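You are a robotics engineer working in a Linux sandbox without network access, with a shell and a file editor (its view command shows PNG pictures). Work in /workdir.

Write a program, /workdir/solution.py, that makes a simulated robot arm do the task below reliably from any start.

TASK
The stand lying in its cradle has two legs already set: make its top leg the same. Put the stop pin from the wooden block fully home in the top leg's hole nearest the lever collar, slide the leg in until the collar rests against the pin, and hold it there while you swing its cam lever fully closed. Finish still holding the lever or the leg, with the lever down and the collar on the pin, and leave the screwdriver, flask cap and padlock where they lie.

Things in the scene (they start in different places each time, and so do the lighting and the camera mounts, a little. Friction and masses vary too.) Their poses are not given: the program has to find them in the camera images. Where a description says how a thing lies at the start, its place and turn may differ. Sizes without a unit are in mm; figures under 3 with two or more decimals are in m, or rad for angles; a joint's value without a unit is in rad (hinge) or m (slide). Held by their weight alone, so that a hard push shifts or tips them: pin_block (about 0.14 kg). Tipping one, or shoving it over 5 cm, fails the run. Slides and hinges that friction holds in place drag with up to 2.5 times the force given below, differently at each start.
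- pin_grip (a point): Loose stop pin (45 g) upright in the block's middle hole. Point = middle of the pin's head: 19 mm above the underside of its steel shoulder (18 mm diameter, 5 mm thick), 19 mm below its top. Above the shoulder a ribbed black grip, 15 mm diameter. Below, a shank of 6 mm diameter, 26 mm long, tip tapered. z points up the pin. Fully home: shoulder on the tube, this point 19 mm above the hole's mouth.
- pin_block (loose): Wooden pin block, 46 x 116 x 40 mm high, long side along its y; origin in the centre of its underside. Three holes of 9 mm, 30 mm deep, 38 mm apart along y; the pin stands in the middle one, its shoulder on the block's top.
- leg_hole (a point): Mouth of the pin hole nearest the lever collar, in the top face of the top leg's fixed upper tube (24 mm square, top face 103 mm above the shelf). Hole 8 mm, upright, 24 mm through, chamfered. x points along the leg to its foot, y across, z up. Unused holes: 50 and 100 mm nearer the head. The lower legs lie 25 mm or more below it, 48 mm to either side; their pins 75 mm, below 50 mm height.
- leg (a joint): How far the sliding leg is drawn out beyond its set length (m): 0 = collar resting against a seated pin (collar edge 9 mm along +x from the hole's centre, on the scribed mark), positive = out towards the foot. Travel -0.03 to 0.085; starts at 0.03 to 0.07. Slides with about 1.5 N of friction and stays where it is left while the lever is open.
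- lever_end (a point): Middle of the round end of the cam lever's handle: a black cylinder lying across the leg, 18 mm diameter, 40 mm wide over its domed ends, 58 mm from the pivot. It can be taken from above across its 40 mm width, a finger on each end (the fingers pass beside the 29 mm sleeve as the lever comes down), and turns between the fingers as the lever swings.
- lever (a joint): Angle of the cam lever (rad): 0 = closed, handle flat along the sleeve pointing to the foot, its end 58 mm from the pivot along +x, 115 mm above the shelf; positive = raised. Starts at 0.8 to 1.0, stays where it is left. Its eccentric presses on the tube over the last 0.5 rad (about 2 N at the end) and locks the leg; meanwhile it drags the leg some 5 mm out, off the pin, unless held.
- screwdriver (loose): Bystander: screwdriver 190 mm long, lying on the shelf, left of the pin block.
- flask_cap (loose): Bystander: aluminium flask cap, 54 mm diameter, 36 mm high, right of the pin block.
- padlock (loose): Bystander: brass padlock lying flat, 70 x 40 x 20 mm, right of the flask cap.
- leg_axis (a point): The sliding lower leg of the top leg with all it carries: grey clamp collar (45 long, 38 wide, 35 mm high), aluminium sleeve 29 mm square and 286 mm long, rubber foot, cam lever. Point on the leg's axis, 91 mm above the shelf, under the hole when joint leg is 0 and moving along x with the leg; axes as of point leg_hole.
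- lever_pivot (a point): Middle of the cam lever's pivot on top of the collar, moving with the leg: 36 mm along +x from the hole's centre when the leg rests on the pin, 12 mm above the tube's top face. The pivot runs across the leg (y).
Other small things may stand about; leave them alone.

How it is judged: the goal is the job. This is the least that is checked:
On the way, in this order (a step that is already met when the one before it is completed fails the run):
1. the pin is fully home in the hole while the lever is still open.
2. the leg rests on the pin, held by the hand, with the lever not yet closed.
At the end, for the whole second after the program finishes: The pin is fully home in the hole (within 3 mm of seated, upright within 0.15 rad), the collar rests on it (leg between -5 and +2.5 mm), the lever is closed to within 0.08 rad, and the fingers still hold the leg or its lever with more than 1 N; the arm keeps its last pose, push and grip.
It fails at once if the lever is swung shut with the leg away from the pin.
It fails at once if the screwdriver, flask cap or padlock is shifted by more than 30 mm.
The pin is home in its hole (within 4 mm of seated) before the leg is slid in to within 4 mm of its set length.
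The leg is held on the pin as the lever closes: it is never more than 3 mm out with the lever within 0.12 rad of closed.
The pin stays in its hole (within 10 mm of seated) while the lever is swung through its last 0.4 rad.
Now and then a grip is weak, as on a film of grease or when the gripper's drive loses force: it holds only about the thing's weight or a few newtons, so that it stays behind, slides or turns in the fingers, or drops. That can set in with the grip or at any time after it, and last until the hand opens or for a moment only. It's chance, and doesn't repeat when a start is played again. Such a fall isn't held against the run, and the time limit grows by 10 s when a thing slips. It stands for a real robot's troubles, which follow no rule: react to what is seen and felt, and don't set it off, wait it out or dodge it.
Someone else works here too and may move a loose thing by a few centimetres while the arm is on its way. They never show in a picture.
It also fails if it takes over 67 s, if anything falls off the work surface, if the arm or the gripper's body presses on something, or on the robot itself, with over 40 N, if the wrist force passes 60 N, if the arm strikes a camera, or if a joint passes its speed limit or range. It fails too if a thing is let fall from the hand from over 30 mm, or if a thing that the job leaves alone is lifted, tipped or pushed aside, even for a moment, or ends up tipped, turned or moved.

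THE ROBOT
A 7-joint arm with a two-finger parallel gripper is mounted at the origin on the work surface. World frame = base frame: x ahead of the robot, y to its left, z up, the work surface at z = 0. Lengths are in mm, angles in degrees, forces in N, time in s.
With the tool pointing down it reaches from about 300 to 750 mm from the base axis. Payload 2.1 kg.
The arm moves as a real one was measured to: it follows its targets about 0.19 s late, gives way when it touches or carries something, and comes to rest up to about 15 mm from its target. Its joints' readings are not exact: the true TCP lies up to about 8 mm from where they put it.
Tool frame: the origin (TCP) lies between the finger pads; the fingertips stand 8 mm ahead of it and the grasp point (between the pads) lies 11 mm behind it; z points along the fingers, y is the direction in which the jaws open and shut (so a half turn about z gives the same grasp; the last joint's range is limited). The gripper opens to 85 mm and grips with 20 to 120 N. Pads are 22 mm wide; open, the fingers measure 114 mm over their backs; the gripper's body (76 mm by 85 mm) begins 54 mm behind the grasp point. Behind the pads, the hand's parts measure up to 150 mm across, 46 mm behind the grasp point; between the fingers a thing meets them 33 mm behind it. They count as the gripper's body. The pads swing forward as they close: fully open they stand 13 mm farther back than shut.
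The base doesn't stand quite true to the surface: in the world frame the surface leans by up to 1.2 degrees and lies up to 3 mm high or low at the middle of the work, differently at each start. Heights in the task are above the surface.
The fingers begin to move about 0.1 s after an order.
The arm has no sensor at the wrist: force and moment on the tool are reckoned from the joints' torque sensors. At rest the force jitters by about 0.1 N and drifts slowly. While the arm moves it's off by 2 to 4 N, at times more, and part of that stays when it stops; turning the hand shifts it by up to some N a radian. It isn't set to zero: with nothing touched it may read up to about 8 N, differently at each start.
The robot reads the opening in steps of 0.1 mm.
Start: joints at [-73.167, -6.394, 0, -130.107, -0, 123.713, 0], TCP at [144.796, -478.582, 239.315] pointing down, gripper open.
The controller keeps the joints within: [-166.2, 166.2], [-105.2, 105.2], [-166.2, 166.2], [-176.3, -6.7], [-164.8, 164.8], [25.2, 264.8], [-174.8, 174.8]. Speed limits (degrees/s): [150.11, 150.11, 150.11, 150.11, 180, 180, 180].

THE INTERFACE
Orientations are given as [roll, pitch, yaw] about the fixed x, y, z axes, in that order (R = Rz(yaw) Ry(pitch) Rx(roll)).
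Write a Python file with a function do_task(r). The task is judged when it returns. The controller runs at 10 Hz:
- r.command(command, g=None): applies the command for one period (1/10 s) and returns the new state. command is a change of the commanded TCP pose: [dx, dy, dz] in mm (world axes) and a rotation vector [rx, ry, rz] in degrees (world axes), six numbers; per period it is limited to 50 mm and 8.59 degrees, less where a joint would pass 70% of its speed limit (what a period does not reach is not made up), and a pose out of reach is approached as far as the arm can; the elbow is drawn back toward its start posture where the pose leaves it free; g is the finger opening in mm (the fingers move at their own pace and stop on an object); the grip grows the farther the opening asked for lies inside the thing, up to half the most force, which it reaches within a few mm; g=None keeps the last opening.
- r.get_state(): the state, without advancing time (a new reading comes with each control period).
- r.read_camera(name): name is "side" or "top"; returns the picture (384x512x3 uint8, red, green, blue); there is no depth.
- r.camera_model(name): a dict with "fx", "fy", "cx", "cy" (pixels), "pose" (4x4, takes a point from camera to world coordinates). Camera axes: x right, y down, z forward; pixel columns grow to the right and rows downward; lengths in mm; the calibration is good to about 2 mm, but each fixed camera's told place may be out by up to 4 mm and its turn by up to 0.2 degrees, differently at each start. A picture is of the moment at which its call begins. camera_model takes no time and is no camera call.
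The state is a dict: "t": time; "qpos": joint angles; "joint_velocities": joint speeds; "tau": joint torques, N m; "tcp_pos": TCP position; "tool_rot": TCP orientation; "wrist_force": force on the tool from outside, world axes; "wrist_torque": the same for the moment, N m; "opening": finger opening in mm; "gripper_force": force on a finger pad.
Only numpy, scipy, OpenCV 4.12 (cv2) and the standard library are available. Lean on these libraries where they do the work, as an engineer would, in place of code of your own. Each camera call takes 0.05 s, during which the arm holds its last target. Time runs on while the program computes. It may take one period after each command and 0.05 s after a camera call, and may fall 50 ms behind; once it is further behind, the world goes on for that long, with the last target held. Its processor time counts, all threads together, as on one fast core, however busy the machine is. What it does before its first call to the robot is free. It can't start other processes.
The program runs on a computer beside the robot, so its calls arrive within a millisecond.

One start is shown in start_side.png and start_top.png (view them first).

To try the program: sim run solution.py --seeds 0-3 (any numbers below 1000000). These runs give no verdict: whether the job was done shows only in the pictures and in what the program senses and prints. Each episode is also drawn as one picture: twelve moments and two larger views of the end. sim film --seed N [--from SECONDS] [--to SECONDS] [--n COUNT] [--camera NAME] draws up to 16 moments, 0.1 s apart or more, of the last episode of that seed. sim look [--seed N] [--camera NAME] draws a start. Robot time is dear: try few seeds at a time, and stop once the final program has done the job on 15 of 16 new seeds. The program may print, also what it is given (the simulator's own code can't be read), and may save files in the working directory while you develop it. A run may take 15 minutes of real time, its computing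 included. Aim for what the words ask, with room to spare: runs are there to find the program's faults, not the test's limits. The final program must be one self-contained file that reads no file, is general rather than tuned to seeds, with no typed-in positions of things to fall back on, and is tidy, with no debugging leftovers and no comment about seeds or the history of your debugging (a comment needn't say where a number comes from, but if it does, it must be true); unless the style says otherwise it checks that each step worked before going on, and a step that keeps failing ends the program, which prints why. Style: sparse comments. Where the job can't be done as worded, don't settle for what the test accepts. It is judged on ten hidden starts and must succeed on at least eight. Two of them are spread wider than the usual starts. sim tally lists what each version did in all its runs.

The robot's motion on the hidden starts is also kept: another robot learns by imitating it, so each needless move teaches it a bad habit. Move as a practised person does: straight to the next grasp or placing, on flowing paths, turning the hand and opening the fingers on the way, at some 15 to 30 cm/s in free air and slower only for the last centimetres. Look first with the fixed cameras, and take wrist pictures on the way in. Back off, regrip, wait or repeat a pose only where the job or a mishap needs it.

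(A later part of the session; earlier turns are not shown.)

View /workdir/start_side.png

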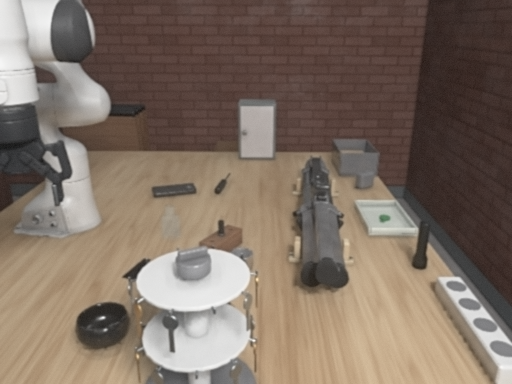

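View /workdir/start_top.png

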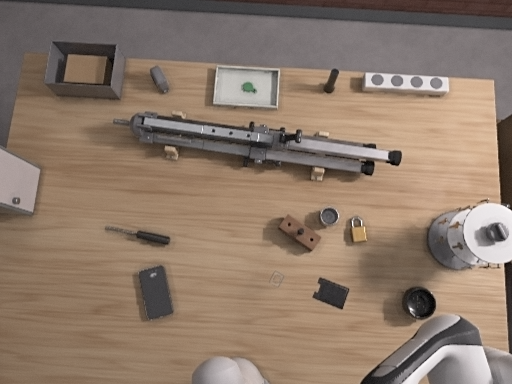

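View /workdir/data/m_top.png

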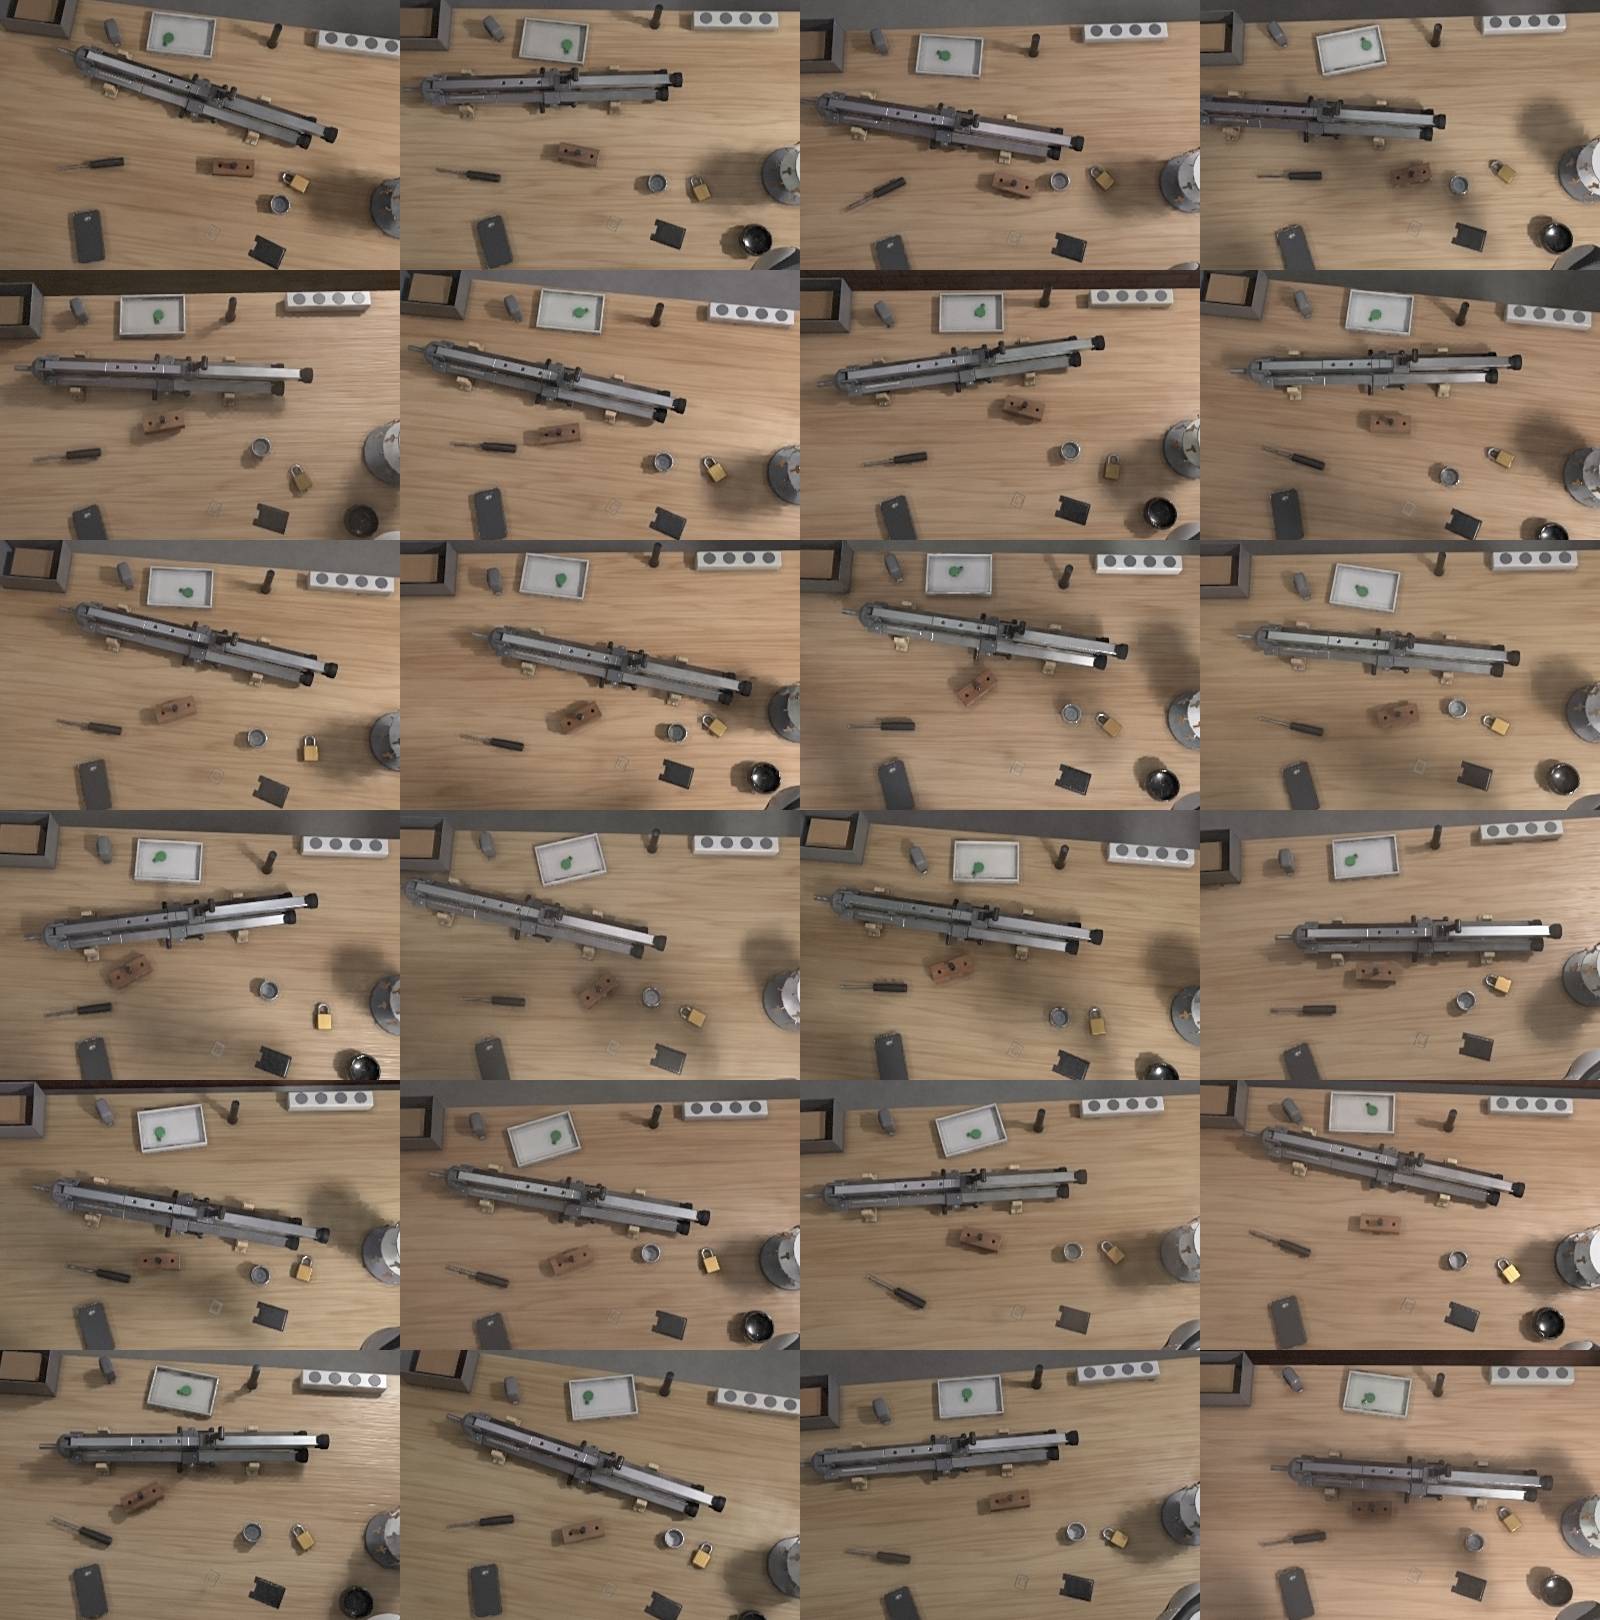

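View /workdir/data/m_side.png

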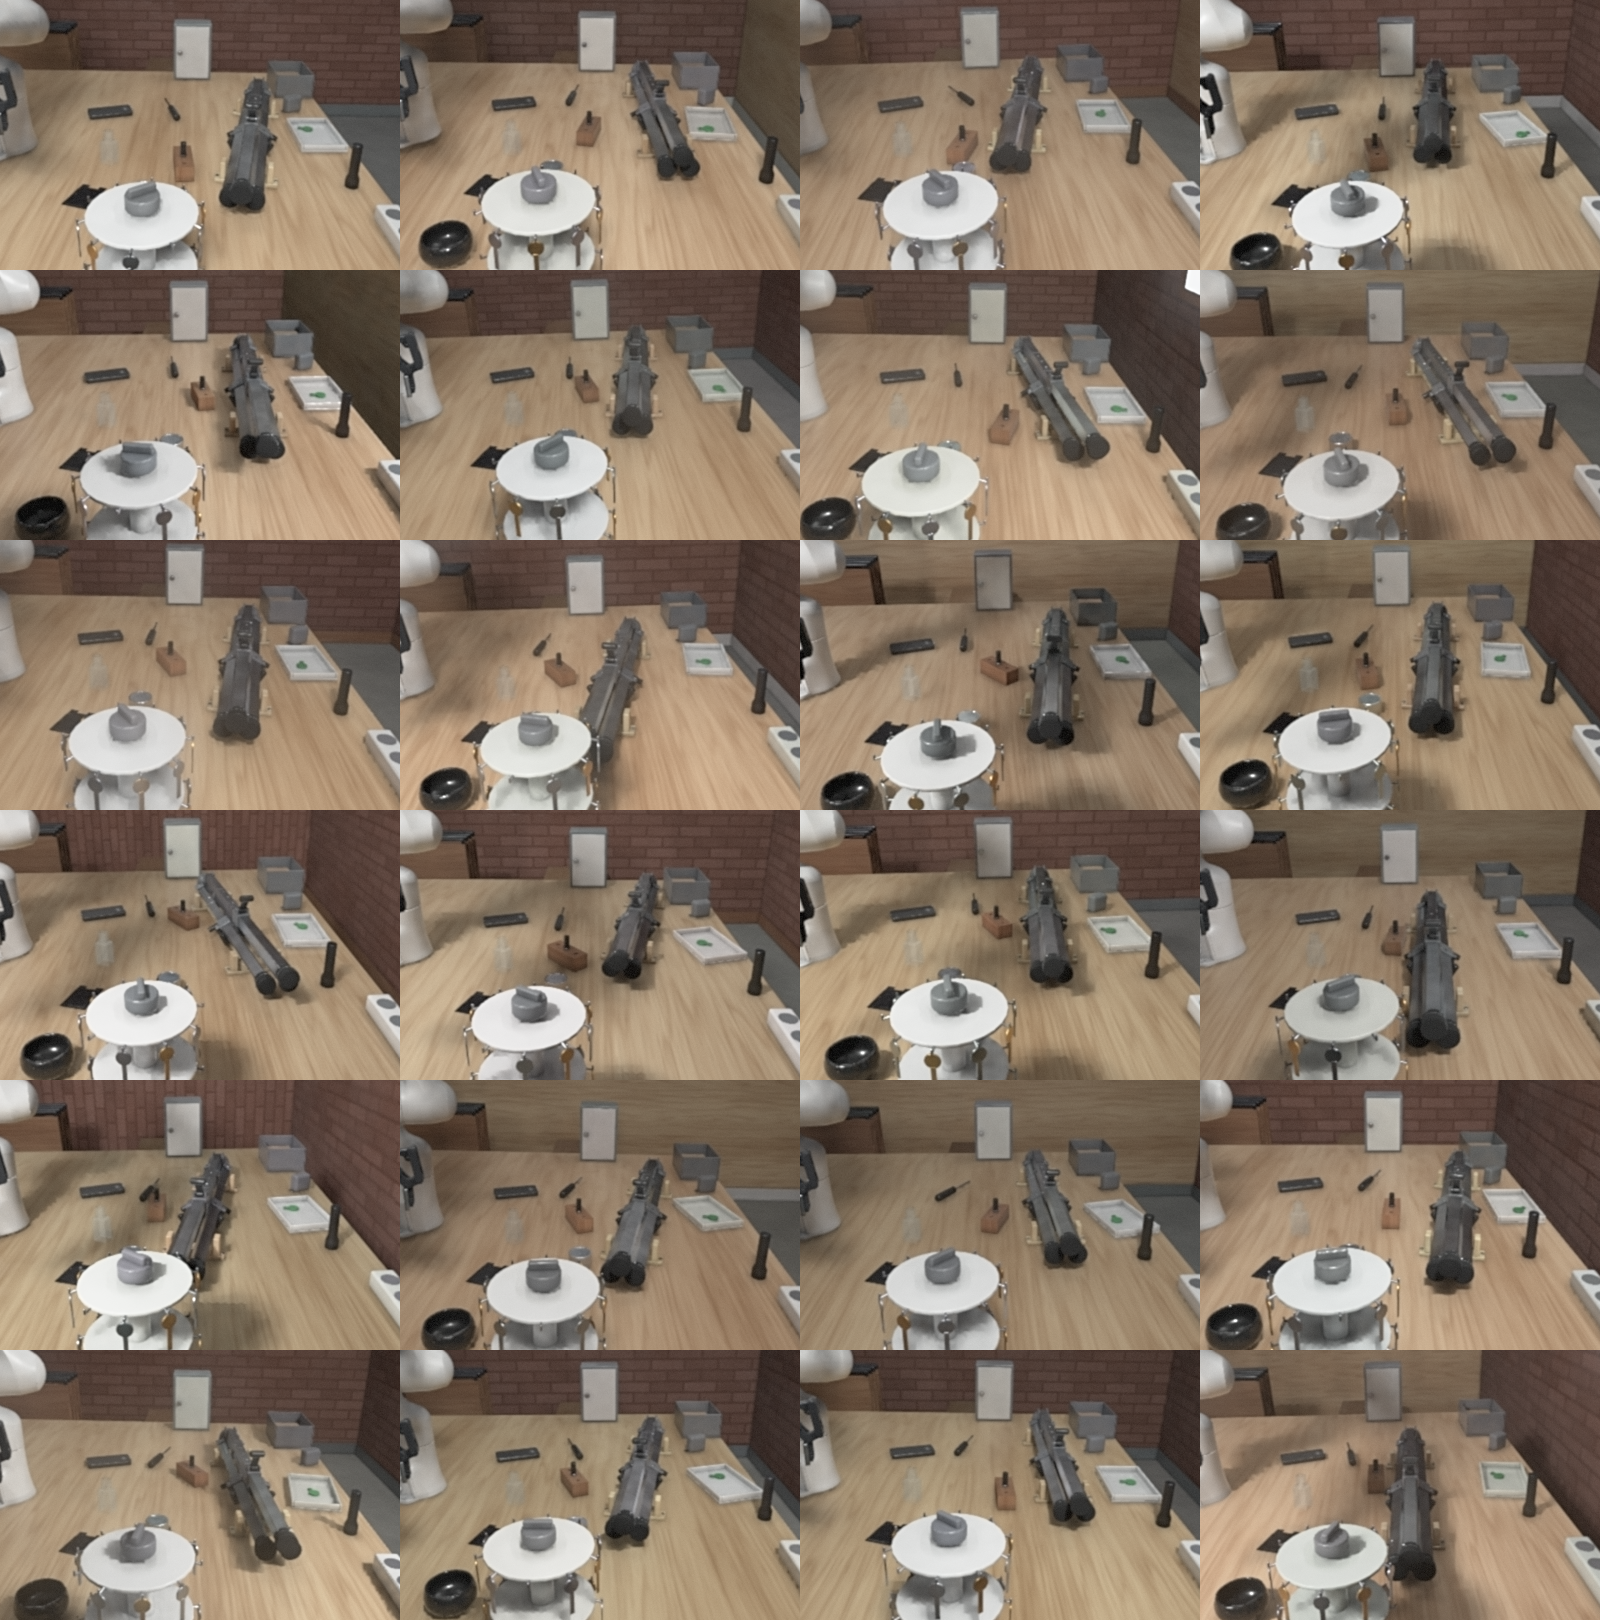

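```bash
cd /workdir; cat > dev/util.py <<'E'
import numpy as np,cv2,pickle
def back(m,uv,z):
    P=np.asarray(m['pose']);d=P[:3,:3]@[(uv[0]-m['cx'])/m['fx'],(uv[1]-m['cy'])/m['fy'],1]
    return P[:3,3]+d*(z-P[2,3])/d[2]
def proj(m,p):
    P=np.asarray(m['pose']);c=(np.asarray(p)-P[:3,3])@P[:3,:3]
    return np.stack([c[...,0]/c[...,2]*m['fx']+m['cx'],c[...,1]/c[...,2]*m['fy']+m['cy']],-1)
E
python3 -c "
import sys;sys.path.insert(0,'dev')
from util import *
d=pickle.load(open('data/g_98a326.pkl','rb'))
f=lambda x,y:((x+.5)/4-.5+80,(y+.5)/4-.5+60)
for p,z in (((354,341),103),((423,357),103),((492,373),103),((532,697),40),((623,641),40),((675,393),160),((1078,522),91)): print(back(d['top_m'],f(*p),z))
"
cat > dev/exp1.py <<'E'
import numpy as np, cv2, pickle
from scipy.spatial.transform import Rotation as Ro
def do_task(r):
    s=r.get_state(); log=[]; pics=[]
    C=[np.array(s['tcp_pos']),Ro.from_euler('xyz',s['tool_rot'],degrees=True)]
    def snap(n): pics.append((n,r.get_state(),r.read_camera('top'),r.read_camera('side')))
    def step(p,R,g=None):
        s=r.command(np.r_[p-C[0],(R*C[1].inv()).as_rotvec(degrees=True)],g); C[0]=p;C[1]=R
        log.append((s,p,R.as_quat()))
    def go(p,R,n,g=None,hold=8):
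        p0,R0=C; rv=(R*R0.inv()).as_rotvec(); p=np.array(p,float)
        for i in range(1,n+1):
            u=i/n;u=u*u*(3-2*u); step(p0+(p-p0)*u,Ro.from_rotvec(rv*u)*R0,g)
        for i in range(hold): step(p,R,g)
    D=lambda yaw,t=0:Ro.from_euler('x',t,degrees=True)*Ro.from_euler('xyz',[180,0,yaw],degrees=True)
    snap('start')
    go([380,-200,230],D(-90),15,45,0); snap('mid')
    go([425,35,130],D(-90),14,45); snap('pin0')
    for d in ([1,0,0],[1,0,0],[2,0,0],[4,0,0],[-8,0,0],[0,2,0],[0,2,0],[0,4,0],[0,0,-2],[0,0,-2],[0,0,-4]): go(C[0]+d,C[1],1,None,4)
    go([425,35,110],D(-90,-25),8,45); snap('pin-25')
    go([425,35,110],D(-90,25),14,45); snap('pin+25')
    go([425,35,200],D(-90,0),8,15,0)
    go([580,80,180],D(-90),10,15); snap('hole0')
    go([580,80,180],D(-90,-25),8,15); snap('hole-25')
    pickle.dump((log,pics,r.camera_model('top'),r.camera_model('side')),open('data/exp1.pkl','wb'))
E
```

```text
[654.91088453 207.14501051 103.        ]
[644.21018485 157.9980575  103.        ]
[633.56055462 109.08565997 103.        ]
[414.9637313   77.99939882  40.        ]
[456.29623056  15.07661757  40.        ]
[604.65750518 -21.15722    160.        ]
[ 538.6290428  -299.35894861   91.        ]
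```

```bash
cd /workdir; sed -i 's/580,80,180/630,109,175/g; s/425,35/435,46/g' dev/exp1.py; sim run dev/exp1.py --seeds 0; python3 -c "
import sys;sys.path.insert(0,'dev')
from util import *
np.set_printoptions(precision=2,suppress=True,linewidth=200)
from scipy.spatial.transform import Rotation as Ro
log,pics,tm,sm=pickle.load(open('data/exp1.pkl','rb'))
for s,p,q in log: print('%.1f'%s['t'],p,s['tcp_pos']-p,(Ro.from_euler('xyz',s['tool_rot'],degrees=True)*Ro.from_quat(q).inv()).as_rotvec(degrees=True),s['wrist_force'],s['opening'])
rows=[]
for n,s,t,sd in pics[1:]:
    print(n,s['qpos'])
    a=cv2.resize(t[70:330,110:370],None,fx=2,fy=2,interpolation=cv2.INTER_CUBIC);b=cv2.resize(sd[30:290,130:390],None,fx=2,fy=2,interpolation=cv2.INTER_CUBIC)
    rows.append(np.hstack([a,b]))
cv2.imwrite('data/e.png',np.vstack([np.hstack(rows[i:i+2]) for i in (0,2,4)])[...,::-1])
"
```

View /workdir/data/e.png

```text
seed 0: ran (19.2 s)
  peaks (forces smoothed over 0.04 s; joint_speed as a share of its limit): {'wrist_N': 1.38, 'joint_speed': 0.51}
seed 0 drawn, picture: /workdir/pics/film_3_0.png
1 run
0.2 [ 147.58 -474.29  238.55] [-3.   -3.54  0.11] [0.   0.   0.22] [ 1.93  1.49 -2.42] 85.34400000000001
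0.3 [ 156.02 -464.32  238.24] [-11.13 -13.13   0.14] [0.04 0.02 0.85] [ 0.48 -0.9  -1.66] 73.24799999999999
0.4 [ 169.06 -448.93  237.76] [-21.21 -25.9   -1.02] [0.23 0.11 1.59] [ 0.16 -0.59 -1.57] 59.024
0.5 [ 185.87 -429.09  237.15] [-29.66 -38.18  -3.03] [0.56 0.32 2.24] [ 0.08 -1.1  -3.31] 45.472
0.6 [ 205.61 -405.8   236.42] [-34.97 -47.82  -4.45] [0.86 0.58 2.86] [-0.05 -1.33 -2.85] 45.024
0.7 [ 227.45 -380.03  235.62] [-36.94 -54.08  -4.56] [1.06 0.72 3.4 ] [-0.1  -0.12 -4.11] 45.024
0.8 [ 250.53 -352.78  234.77] [-37.05 -57.17  -3.64] [1.12 0.78 3.82] [ 0.73  0.34 -4.01] 45.024
0.9 [ 274.04 -325.04  233.9 ] [-36.42 -57.54  -2.34] [1.08 0.82 4.11] [ 1.47  1.02 -3.42] 45.024
1.0 [ 297.13 -297.79  233.05] [-35.49 -55.64  -1.22] [0.97 0.87 4.25] [-0.28  0.77 -3.64] 45.024
1.1 [ 318.96 -272.03  232.25] [-34.24 -51.89  -0.49] [0.82 0.94 4.24] [ 1.53  1.33 -3.81] 45.024
1.2 [ 338.7  -248.73  231.52] [-32.38 -46.56  -0.11] [0.65 1.03 4.07] [ 2.71  1.38 -4.03] 45.024
1.3 [ 355.52 -228.89  230.9 ] [-29.55 -39.82   0.02] [0.47 1.13 3.77] [ 0.52  1.74 -2.93] 45.024
1.4 [ 368.56 -213.5   230.42] [-25.4  -31.72  -0.05] [0.31 1.24 3.34] [ 1.87  3.32 -3.11] 45.024
1.5 [ 377.   -203.54  230.11] [-20.5  -21.88  -0.81] [0.19 1.39 2.77] [ 1.99  3.65 -3.31] 45.024
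1.6 [ 380. -200.  230.] [-14.16 -10.74  -1.33] [-0.03  1.46  2.06] [ 2.94  3.17 -4.75] 45.024
1.8 [ 380.8  -196.41  228.54] [-7.39 -1.89  0.13] [-0.21  1.4   1.09] [ 2.74  0.48 -4.15] 45.024
1.9 [ 383.05 -186.37  224.46] [ -9.03 -11.03   4.24] [-0.23  1.38  0.85] [ 2.61 -0.11 -4.08] 45.024
2.0 [ 386.49 -170.95  218.19] [-10.86 -23.4    9.88] [-0.24  1.35  0.69] [ 1.22  0.76 -4.84] 45.024
2.1 [ 390.9  -151.23  210.17] [-12.18 -34.68  14.76] [-0.24  1.34  0.63] [ 0.62 -0.69 -3.59] 45.024
2.2 [ 396.03 -128.28  200.85] [-13.03 -42.91  18.09] [-0.12  1.29  0.61] [ 0.    1.49 -2.79] 45.024
2.3 [ 401.65 -103.18  190.64] [-13.4  -47.87  20.08] [-0.07  1.27  0.66] [ 1.26  1.2  -2.9 ] 45.024
2.4 [407.5 -77.  180. ] [-13.51 -49.99  21.18] [-0.13  1.27  0.75] [ 2.02  0.67 -4.03] 45.024
2.5 [413.35 -50.82 169.36] [-13.67 -50.07  21.68] [-0.3   1.25  0.84] [ 2.45  0.46 -4.28] 45.024
2.6 [418.97 -25.72 159.15] [-13.92 -48.67  21.63] [-0.52  1.19  0.91] [ 1.95 -0.23 -4.51] 45.024
2.7 [424.1   -2.77 149.83] [-13.99 -45.64  20.89] [-0.68  1.09  0.92] [ 1.79  0.58 -4.84] 45.024
2.8 [428.51  16.95 141.81] [-13.61 -40.19  19.3 ] [-0.59  0.95  0.82] [ 2.38 -0.73 -4.  ] 45.024
2.9 [431.95  32.37 135.54] [-13.22 -32.49  16.38] [-0.29  0.82  0.61] [ 3.15  0.82 -2.96] 45.024
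3.0 [434.2   42.41 131.46] [-13.37 -23.92  11.77] [-0.18  0.8   0.5 ] [ 2.79  0.59 -4.03] 45.024
3.1 [435.  46. 130.] [-12.83 -13.79   6.2 ] [-0.18  0.87  0.43] [ 2.34  1.18 -3.05] 45.024
3.2 [435.  46. 130.] [-11.45  -4.6    1.59] [-0.13  0.96  0.41] [ 1.32  1.02 -3.32] 45.024
3.3 [435.  46. 130.] [-10.33  -0.05  -0.63] [-0.05  1.05  0.39] [ 1.03  1.56 -3.61] 45.024
3.4 [435.  46. 130.] [-9.44  0.39 -1.02] [0.01 1.08 0.32] [ 0.12  0.95 -2.61] 45.024
3.5 [435.  46. 130.] [-8.72 -0.76 -0.65] [0.03 1.04 0.25] [-0.45  3.06 -2.34] 45.024
3.6 [435.  46. 130.] [-8.37 -1.71 -0.23] [0.04 0.99 0.2 ] [ 0.13  2.59 -4.15] 45.024
3.7 [435.  46. 130.] [-8.23 -1.95  0.06] [0.04 0.96 0.19] [ 0.6   2.37 -4.71] 45.024
3.8 [435.  46. 130.] [-8.2  -1.74  0.23] [0.05 0.95 0.19] [ 0.75  1.82 -4.65] 45.024
3.9 [435.  46. 130.] [-8.22 -1.47  0.3 ] [0.06 0.95 0.2 ] [ 0.93  1.42 -4.41] 45.024
4.1 [436.  46. 130.] [-9.32 -1.12  0.24] [0.09 0.97 0.21] [ 0.65  2.46 -4.1 ] 45.024
4.2 [436.  46. 130.] [-9.27 -1.21  0.2 ] [0.07 0.98 0.21] [ 0.9   2.83 -3.88] 45.024
4.3 [436.  46. 130.] [-9.03 -1.37  0.23] [0.07 0.98 0.2 ] [ 2.17  2.27 -4.62] 45.024
4.4 [436.  46. 130.] [-8.86 -1.43  0.21] [0.08 0.99 0.2 ] [ 1.01  1.95 -5.33] 45.024
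4.5 [436.  46. 130.] [-8.8  -1.4   0.17] [0.1 1.  0.2] [ 1.44  1.83 -4.77] 45.024
4.6 [437.  46. 130.] [-9.8  -1.32  0.14] [0.11 1.01 0.2 ] [ 1.3   1.8  -4.56] 45.024
4.7 [437.  46. 130.] [-9.57 -1.28  0.2 ] [0.11 1.   0.21] [ 0.94  2.1  -4.08] 45.024
4.8 [437.  46. 130.] [-9.16 -1.21  0.27] [0.12 0.99 0.21] [ 0.73  1.79 -4.57] 45.024
4.9 [437.  46. 130.] [-8.93 -1.17  0.24] [0.13 1.   0.21] [ 0.83  1.65 -4.56] 45.024
5.0 [437.  46. 130.] [-8.85 -1.15  0.17] [0.15 1.01 0.21] [ 0.45  1.66 -4.98] 45.024
5.1 [439.  46. 130.] [-10.84  -1.13   0.12] [0.16 1.02 0.21] [ 0.5   1.52 -4.56] 45.024
5.2 [439.  46. 130.] [-10.34  -1.13   0.25] [0.15 1.   0.21] [-0.31  0.7  -3.57] 45.024
5.3 [439.  46. 130.] [-9.5  -1.08  0.39] [0.15 0.97 0.21] [ 1.2   1.49 -3.9 ] 45.024
5.4 [439.  46. 130.] [-9.   -1.04  0.32] [0.18 0.98 0.21] [ 0.9   1.81 -3.93] 45.024
5.5 [439.  46. 130.] [-8.83 -1.02  0.16] [0.19 1.   0.21] [ 0.93  1.22 -3.89] 45.024
5.6 [443.  46. 130.] [-12.78  -0.99   0.06] [0.2  1.01 0.21] [ 0.65  1.32 -3.71] 45.024
5.7 [443.  46. 130.] [-11.77  -1.01   0.31] [0.18 0.96 0.22] [ 1.23  0.15 -4.85] 45.024
5.8 [443.  46. 130.] [-10.04  -0.94   0.59] [0.19 0.9  0.22] [ 0.66  2.39 -4.07] 45.024
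5.9 [443.  46. 130.] [-9.03 -0.89  0.44] [0.22 0.91 0.21] [ 1.38  1.52 -3.64] 45.024
6.0 [443.  46. 130.] [-8.67 -0.89  0.13] [0.24 0.94 0.21] [ 1.8   1.97 -3.68] 45.024
6.1 [435.  46. 130.] [-0.63 -0.84 -0.09] [0.26 0.97 0.21] [ 1.33  2.83 -4.5 ] 45.024
6.2 [435.  46. 130.] [-0.76 -0.51 -0.12] [0.29 0.98 0.23] [ 2.67  1.88 -3.89] 45.024
6.3 [435.  46. 130.] [-1.4  -0.04 -0.52] [0.33 1.04 0.25] [ 2.26  2.24 -4.19] 45.024
6.4 [435.  46. 130.] [-1.9   0.3  -0.81] [0.36 1.09 0.25] [ 3.22  1.74 -3.23] 45.024
6.5 [435.  46. 130.] [-2.09  0.48 -0.9 ] [0.39 1.11 0.24] [ 2.58  1.66 -2.7 ] 45.024
6.6 [435.  48. 130.] [-2.1  -1.45 -0.86] [0.42 1.11 0.23] [ 2.65  1.48 -2.69] 45.024
6.7 [435.  48. 130.] [-2.13 -0.99 -0.82] [0.43 1.11 0.21] [ 3.08  2.64 -3.33] 45.024
6.8 [435.  48. 130.] [-2.22 -0.06 -0.79] [0.43 1.1  0.22] [ 0.72  2.16 -3.88] 45.024
6.9 [435.  48. 130.] [-2.27  0.56 -0.75] [0.42 1.1  0.23] [ 1.32  2.43 -3.04] 45.024
7.0 [435.  48. 130.] [-2.27  0.72 -0.71] [0.42 1.09 0.23] [ 0.95  2.32 -3.56] 45.024
7.1 [435.  50. 130.] [-2.25 -1.38 -0.67] [0.41 1.09 0.22] [ 0.76  2.45 -3.38] 45.024
7.2 [435.  50. 130.] [-2.28 -1.03 -0.64] [0.41 1.09 0.2 ] [ 1.77  3.12 -3.58] 45.024
7.3 [435.  50. 130.] [-2.37 -0.15 -0.62] [0.41 1.09 0.21] [ 2.79  0.55 -4.4 ] 45.024
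7.4 [435.  50. 130.] [-2.42  0.46 -0.59] [0.4  1.08 0.23] [ 2.68  0.19 -4.03] 45.024
7.5 [435.  50. 130.] [-2.43  0.63 -0.56] [0.4  1.08 0.23] [ 3.31 -0.12 -4.5 ] 45.024
7.6 [435.  54. 130.] [-2.42 -3.43 -0.53] [0.4  1.08 0.22] [ 3.7   0.2  -4.73] 45.024
7.7 [435.  54. 130.] [-2.51 -2.58 -0.52] [0.4  1.08 0.19] [ 3.72  1.   -4.73] 45.024
7.8 [435.  54. 130.] [-2.73 -0.75 -0.51] [0.39 1.08 0.21] [ 3.28  1.64 -4.17] 45.024
7.9 [435.  54. 130.] [-2.88  0.49 -0.49] [0.38 1.07 0.24] [ 3.7   1.11 -2.98] 45.024
8.0 [435.  54. 130.] [-2.91  0.81 -0.47] [0.37 1.07 0.24] [ 3.31  0.48 -3.38] 45.024
8.1 [435.  54. 128.] [-2.87  0.6   1.55] [0.37 1.07 0.23] [ 3.94  1.35 -3.42] 45.024
8.2 [435.  54. 128.] [-2.96  0.26  1.48] [0.36 1.08 0.22] [ 3.45  0.95 -2.91] 45.024
8.3 [435.  54. 128.] [-3.29  0.04  1.23] [0.35 1.12 0.21] [ 2.35  0.86 -2.09] 45.024
8.4 [435.  54. 128.] [-3.51 -0.01  1.08] [0.35 1.14 0.21] [ 1.88  0.72 -1.79] 45.024
8.5 [435.  54. 128.] [-3.58  0.03  1.04] [0.34 1.15 0.21] [ 2.41  0.72 -1.8 ] 45.024
8.6 [435.  54. 126.] [-3.59  0.07  3.05] [0.34 1.15 0.21] [ 2.41  0.59 -1.94] 45.024
8.7 [435.  54. 126.] [-3.85  0.03  2.8 ] [0.33 1.18 0.21] [ 1.96  1.05 -1.6 ] 45.024
8.8 [435.  54. 126.] [-4.19 -0.02  2.22] [0.32 1.22 0.21] [ 3.09  1.39 -2.54] 45.024
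8.9 [435.  54. 126.] [-4.36 -0.05  1.78] [0.32 1.25 0.21] [ 2.58  1.74 -2.54] 45.024
9.0 [435.  54. 126.] [-4.39 -0.05  1.59] [0.32 1.26 0.21] [ 2.11  1.06 -1.87] 45.024
9.1 [435.  54. 122.] [-4.38 -0.06  5.53] [0.32 1.26 0.21] [ 1.77  0.88 -2.3 ] 45.024
9.2 [435.  54. 122.] [-4.17 -0.06  4.82] [0.32 1.19 0.21] [ 2.35  0.64 -0.97] 45.024
9.3 [435.  54. 122.] [-4.37 -0.07  3.16] [0.32 1.2  0.2 ] [ 2.65  1.34 -1.05] 45.024
9.4 [435.  54. 122.] [-4.54 -0.08  1.84] [0.32 1.26 0.2 ] [ 2.76  1.9  -2.83] 45.024
9.5 [435.  54. 122.] [-4.56 -0.08  1.23] [0.32 1.28 0.2 ] [ 3.05  1.4  -3.44] 45.024
9.6 [435.    53.66 121.48] [-4.56  0.21  1.65] [1.38 1.29 0.2 ] [ 2.77  0.51 -2.98] 45.024
9.7 [435.    52.75 120.12] [-4.48  0.13  2.96] [3.69 1.24 0.18] [ 2.8  -0.25 -3.35] 45.024
9.8 [435.    51.47 118.2 ] [-4.33 -1.41  4.37] [6.   1.09 0.14] [ 3.37  1.79 -1.69] 45.024
9.9 [435.  50. 116.] [-4.25 -3.01  5.04] [7.68 0.75 0.14] [ 1.88  1.51 -0.89] 45.024
10.0 [435.    48.53 113.8 ] [-4.92 -2.47  4.4 ] [8.58 0.31 0.28] [ 1.25  1.15 -3.93] 45.024
10.1 [435.    47.25 111.88] [-7.22 -0.97  3.09] [8.42 0.29 0.41] [3.88 2.34 0.01] 45.024
10.2 [435.    46.34 110.52] [-8.87  0.36  1.91] [7.15 0.33 0.47] [ 1.1   0.62 -5.17] 45.024
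10.3 [435.  46. 110.] [-9.18  1.07  0.43] [4.77 0.32 0.48] [ 3.38  1.59 -2.64] 45.024
10.4 [435.  46. 110.] [-8.37  1.67 -1.42] [2.56 0.28 0.43] [ 2.43  2.88 -3.81] 45.024
10.5 [435.  46. 110.] [-7.13  2.18 -2.94] [1.59 0.3  0.37] [ 1.25  2.35 -4.06] 45.024
10.6 [435.  46. 110.] [-6.02  2.02 -3.53] [1.27 0.33 0.31] [ 1.5  1.2 -3.3] 45.024
10.7 [435.  46. 110.] [-5.33  1.56 -3.29] [1.17 0.32 0.27] [ 2.27  1.37 -3.07] 45.024
10.8 [435.  46. 110.] [-4.9   1.15 -2.95] [1.14 0.29 0.23] [ 1.17  1.54 -3.03] 45.024
10.9 [435.  46. 110.] [-4.75  0.97 -2.85] [1.13 0.28 0.21] [ 0.97  2.06 -2.71] 45.024
11.0 [435.  46. 110.] [-4.74  0.96 -2.84] [1.12 0.28 0.21] [ 1.08  2.16 -3.37] 45.024
11.1 [435.  46. 110.] [-4.75  1.01 -2.84] [1.11 0.28 0.23] [ 0.76  1.7  -3.59] 45.024
11.3 [435.  46. 110.] [-4.76  1.09 -2.84] [0.37 0.28 0.24] [ 0.05  1.63 -4.07] 45.024
11.4 [435.  46. 110.] [-4.7   0.58 -2.83] [-1.68  0.27  0.18] [ 0.35  2.22 -4.26] 45.024
11.5 [435.  46. 110.] [-4.57 -1.33 -2.93] [-4.73  0.32 -0.11] [ 0.8   2.54 -5.35] 45.024
11.6 [435.  46. 110.] [-3.3  -1.01 -3.9 ] [-7.28  0.61 -0.37] [ 0.15  2.16 -2.87] 45.024
11.7 [435.  46. 110.] [-1.05  1.22 -5.33] [-8.96  1.   -0.45] [ 2.42  1.69 -4.19] 45.024
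11.8 [435.  46. 110.] [ 0.26  3.02 -6.47] [-10.01   1.43  -0.46] [ 3.11  2.49 -4.55] 45.024
11.9 [435.  46. 110.] [ 0.59  3.41 -6.78] [-10.53   1.81  -0.45] [ 3.82  1.35 -3.79] 45.024
12.0 [435.  46. 110.] [ 0.27  2.76 -6.27] [-10.61   2.08  -0.43] [ 2.04  1.17 -4.61] 45.024
12.1 [435.  46. 110.] [-0.48  1.81 -5.33] [-10.28   2.23  -0.39] [ 2.11  2.1  -3.09] 45.024
12.2 [435.  46. 110.] [-1.2   1.02 -4.39] [-9.58  2.21 -0.34] [ 1.99  3.56 -2.42] 45.024
12.3 [435.  46. 110.] [ 0.06 -0.29 -3.8 ] [-8.71  1.54 -0.42] [ 1.73  3.21 -3.48] 45.024
12.4 [435.  46. 110.] [ 0.28 -2.01 -3.15] [-7.65  0.84 -0.57] [ 0.99  2.48 -4.82] 45.024
12.5 [435.  46. 110.] [-1.4  -3.02 -2.54] [-6.13  0.52 -0.61] [ 5.02  2.85 -2.23] 45.024
12.6 [435.  46. 110.] [-3.57 -3.68 -2.49] [-4.17  0.35 -0.61] [ 3.71  2.77 -2.19] 45.024
12.7 [435.  46. 110.] [-4.98 -4.13 -2.82] [-2.55  0.24 -0.58] [ 3.3   2.11 -2.23] 45.024
12.8 [435.  46. 110.] [-5.22 -4.05 -3.03] [-1.87  0.18 -0.53] [ 4.98  3.68 -2.27] 45.024
12.9 [435.  46. 110.] [-4.94 -3.51 -2.92] [-1.65  0.16 -0.48] [ 3.64  1.7  -1.64] 45.024
13.0 [435.  46. 110.] [-4.66 -3.22 -2.63] [-1.57  0.15 -0.46] [ 4.01  1.03 -1.23] 45.024
13.1 [435.  46. 110.] [-4.47 -3.12 -2.44] [-1.55  0.14 -0.45] [ 4.14  1.33 -1.41] 45.024
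13.2 [435.  46. 110.] [-4.42 -3.06 -2.38] [-1.54  0.13 -0.45] [ 3.79  1.06 -1.18] 45.024
13.3 [435.  46. 110.] [-4.43 -3.03 -2.38] [-1.54  0.13 -0.45] [ 3.55  0.51 -1.56] 45.024
13.4 [435.  46. 110.] [-4.44 -3.04 -2.38] [-1.54  0.14 -0.45] [ 3.14  0.68 -1.38] 45.024
13.6 [435.    46.   113.87] [-4.43 -3.1  -6.24] [-0.47  0.13 -0.45] [ 3.07  0.59 -1.35] 45.024
13.7 [435.    46.   124.06] [ -3.84  -2.46 -16.01] [ 2.35  0.05 -0.35] [ 2.28 -0.11 -2.64] 31.696
13.8 [435.    46.   138.48] [ -2.94  -2.25 -28.89] [5.44 0.27 0.04] [ 2.88  0.8  -2.79] 16.688000000000002
13.9 [435.  46. 155.] [ -1.61  -2.65 -39.59] [7.49 0.83 0.37] [-0.38  1.65 -4.95] 15.008000000000001
14.0 [435.    46.   171.52] [  1.53  -1.94 -43.88] [8.31 0.9  0.57] [ 4.75  1.57 -4.88] 15.008000000000001
14.1 [435.    46.   185.94] [  3.95   1.12 -41.15] [8.16 0.66 0.75] [ 2.78  1.16 -2.99] 15.008000000000001
14.2 [435.    46.   196.13] [  4.1    4.98 -32.6 ] [6.99 0.4  0.89] [ 0.81  2.38 -5.2 ] 15.008000000000001
14.3 [435.  46. 200.] [  2.89   7.63 -19.76] [4.63 0.07 0.91] [ 1.28  1.93 -3.21] 15.008000000000001
14.4 [440.46  47.76 199.3 ] [-4.03  6.91 -7.51] [ 2.33 -0.26  0.82] [ 3.19  0.21 -2.72] 15.008000000000001
14.5 [455.28  52.55 197.4 ] [-18.62   1.9   -0.34] [ 1.27 -0.55  0.67] [ 0.91  2.86 -2.6 ] 15.008000000000001
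14.6 [477.12  59.61 194.6 ] [-36.41  -5.48   4.04] [ 0.89 -0.78  0.53] [ 0.65  0.38 -4.7 ] 15.008000000000001
14.7 [503.64  68.18 191.2 ] [-52.64 -12.42   8.33] [ 0.69 -0.96  0.42] [-1.15  0.7  -3.81] 15.008000000000001
14.8 [532.5  77.5 187.5] [-63.26 -17.21  12.33] [ 0.56 -1.18  0.35] [-0.22  0.14 -2.11] 15.008000000000001
14.9 [561.36  86.82 183.8 ] [-67.1  -19.63  14.86] [ 0.51 -1.46  0.32] [-0.41  1.17 -3.15] 15.008000000000001
15.0 [587.88  95.39 180.4 ] [-65.3  -19.97  14.92] [ 0.54 -1.55  0.31] [ 0.36  1.52 -4.36] 15.008000000000001
15.1 [609.72 102.45 177.6 ] [-58.68 -18.24  12.62] [ 0.6  -1.39  0.31] [ 0.35  2.1  -2.95] 15.008000000000001
15.2 [624.54 107.24 175.7 ] [-47.21 -14.49   8.54] [ 0.67 -1.13  0.32] [ 1.78  0.2  -1.85] 15.008000000000001
15.3 [630. 109. 175.] [-30.88  -8.77   3.25] [ 0.75 -0.85  0.33] [ 1.74  0.31 -3.01] 15.008000000000001
15.4 [630. 109. 175.] [-15.62  -3.35  -1.95] [ 0.82 -0.59  0.34] [ 1.65  1.86 -4.06] 15.008000000000001
15.5 [630. 109. 175.] [-7.42 -0.44 -5.43] [ 0.89 -0.37  0.34] [ 0.88  1.02 -2.8 ] 15.008000000000001
15.6 [630. 109. 175.] [-4.26  0.55 -6.42] [ 0.92 -0.25  0.35] [ 2.49  0.66 -3.59] 15.008000000000001
15.7 [630. 109. 175.] [-3.41  0.65 -5.45] [ 0.91 -0.22  0.34] [ 3.55  2.89 -2.93] 15.008000000000001
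15.8 [630. 109. 175.] [-2.86  0.59 -4.41] [ 0.88 -0.24  0.34] [ 2.16  2.76 -4.93] 15.008000000000001
15.9 [630. 109. 175.] [-2.61  0.47 -4.  ] [ 0.84 -0.25  0.34] [ 0.69  2.92 -4.35] 15.008000000000001
16.0 [630. 109. 175.] [-2.59  0.36 -4.  ] [ 0.79 -0.25  0.34] [ 0.76  3.49 -4.28] 15.008000000000001
16.1 [630. 109. 175.] [-2.6   0.25 -4.05] [ 0.73 -0.25  0.34] [ 0.93  3.59 -4.26] 15.008000000000001
16.3 [630. 109. 175.] [-2.61  0.1  -4.12] [ 1.73 -0.26  0.35] [ 0.78  2.99 -3.78] 15.008000000000001
16.4 [630. 109. 175.] [-2.93 -0.25 -4.09] [ 4.25 -0.2   0.36] [ 0.37  1.82 -4.44] 15.008000000000001
16.5 [630. 109. 175.] [-3.82 -2.03 -3.67] [ 6.74 -0.09  0.38] [ 3.64  2.51 -4.68] 15.008000000000001
16.6 [630. 109. 175.] [-5.31 -3.16 -2.81] [8.52 0.07 0.43] [ 2.54  2.89 -3.83] 15.008000000000001
16.7 [630. 109. 175.] [-7.05 -2.4  -2.07] [9.36 0.26 0.51] [ 1.37  2.38 -3.95] 15.008000000000001
16.8 [630. 109. 175.] [-8.7  -0.24 -1.84] [9.15 0.43 0.6 ] [ 3.2   0.5  -5.07] 15.008000000000001
16.9 [630. 109. 175.] [-9.83  2.23 -2.24] [7.82 0.54 0.66] [ 4.12 -0.63 -4.48] 15.008000000000001
17.0 [630. 109. 175.] [-10.12   4.31  -3.21] [5.36 0.56 0.7 ] [ 2.84 -0.38 -3.63] 15.008000000000001
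17.1 [630. 109. 175.] [-9.46  5.88 -4.59] [3.01 0.52 0.71] [ 2.54  0.93 -4.58] 15.008000000000001
17.2 [630. 109. 175.] [-8.12  6.2  -5.78] [1.9  0.47 0.68] [ 1.18  1.46 -5.45] 15.008000000000001
17.3 [630. 109. 175.] [-6.61  4.62 -6.01] [1.52 0.42 0.58] [ 1.82  1.72 -5.16] 15.008000000000001
17.4 [630. 109. 175.] [-5.34  2.21 -5.34] [1.39 0.3  0.37] [ 1.39  0.38 -5.53] 15.008000000000001
17.5 [630. 109. 175.] [-4.43  0.44 -4.56] [1.3  0.19 0.22] [ 0.67 -1.29 -6.67] 15.008000000000001
17.6 [630. 109. 175.] [-4.05 -0.27 -4.14] [1.22 0.13 0.18] [-0.13  0.74 -8.52] 15.008000000000001
17.7 [630. 109. 175.] [-3.99 -0.28 -3.93] [1.13 0.09 0.2 ] [-0.46  1.41 -7.94] 15.008000000000001
17.8 [630. 109. 175.] [-3.97 -0.11 -3.73] [1.04 0.06 0.24] [-0.55  2.48 -6.95] 15.008000000000001
mid [ -52.39  -19.64   22.14 -143.63    7.8   123.87   52.  ]
pin0 [ -19.86   -7.52   26.26 -148.84    5.53  141.02   91.64]
pin-25 [   8.42    1.58    7.64 -143.37  -32.35  132.94  130.58]
pin+25 [   3.69   -1.21   -7.1  -147.58   36.84  138.78   57.37]
hole0 [   5.58   20.43    4.47 -105.43   -1.09  126.17  100.06]
hole-25 [ 21.51  25.96  -4.04 -97.68 -23.11 114.12 118.82]
```

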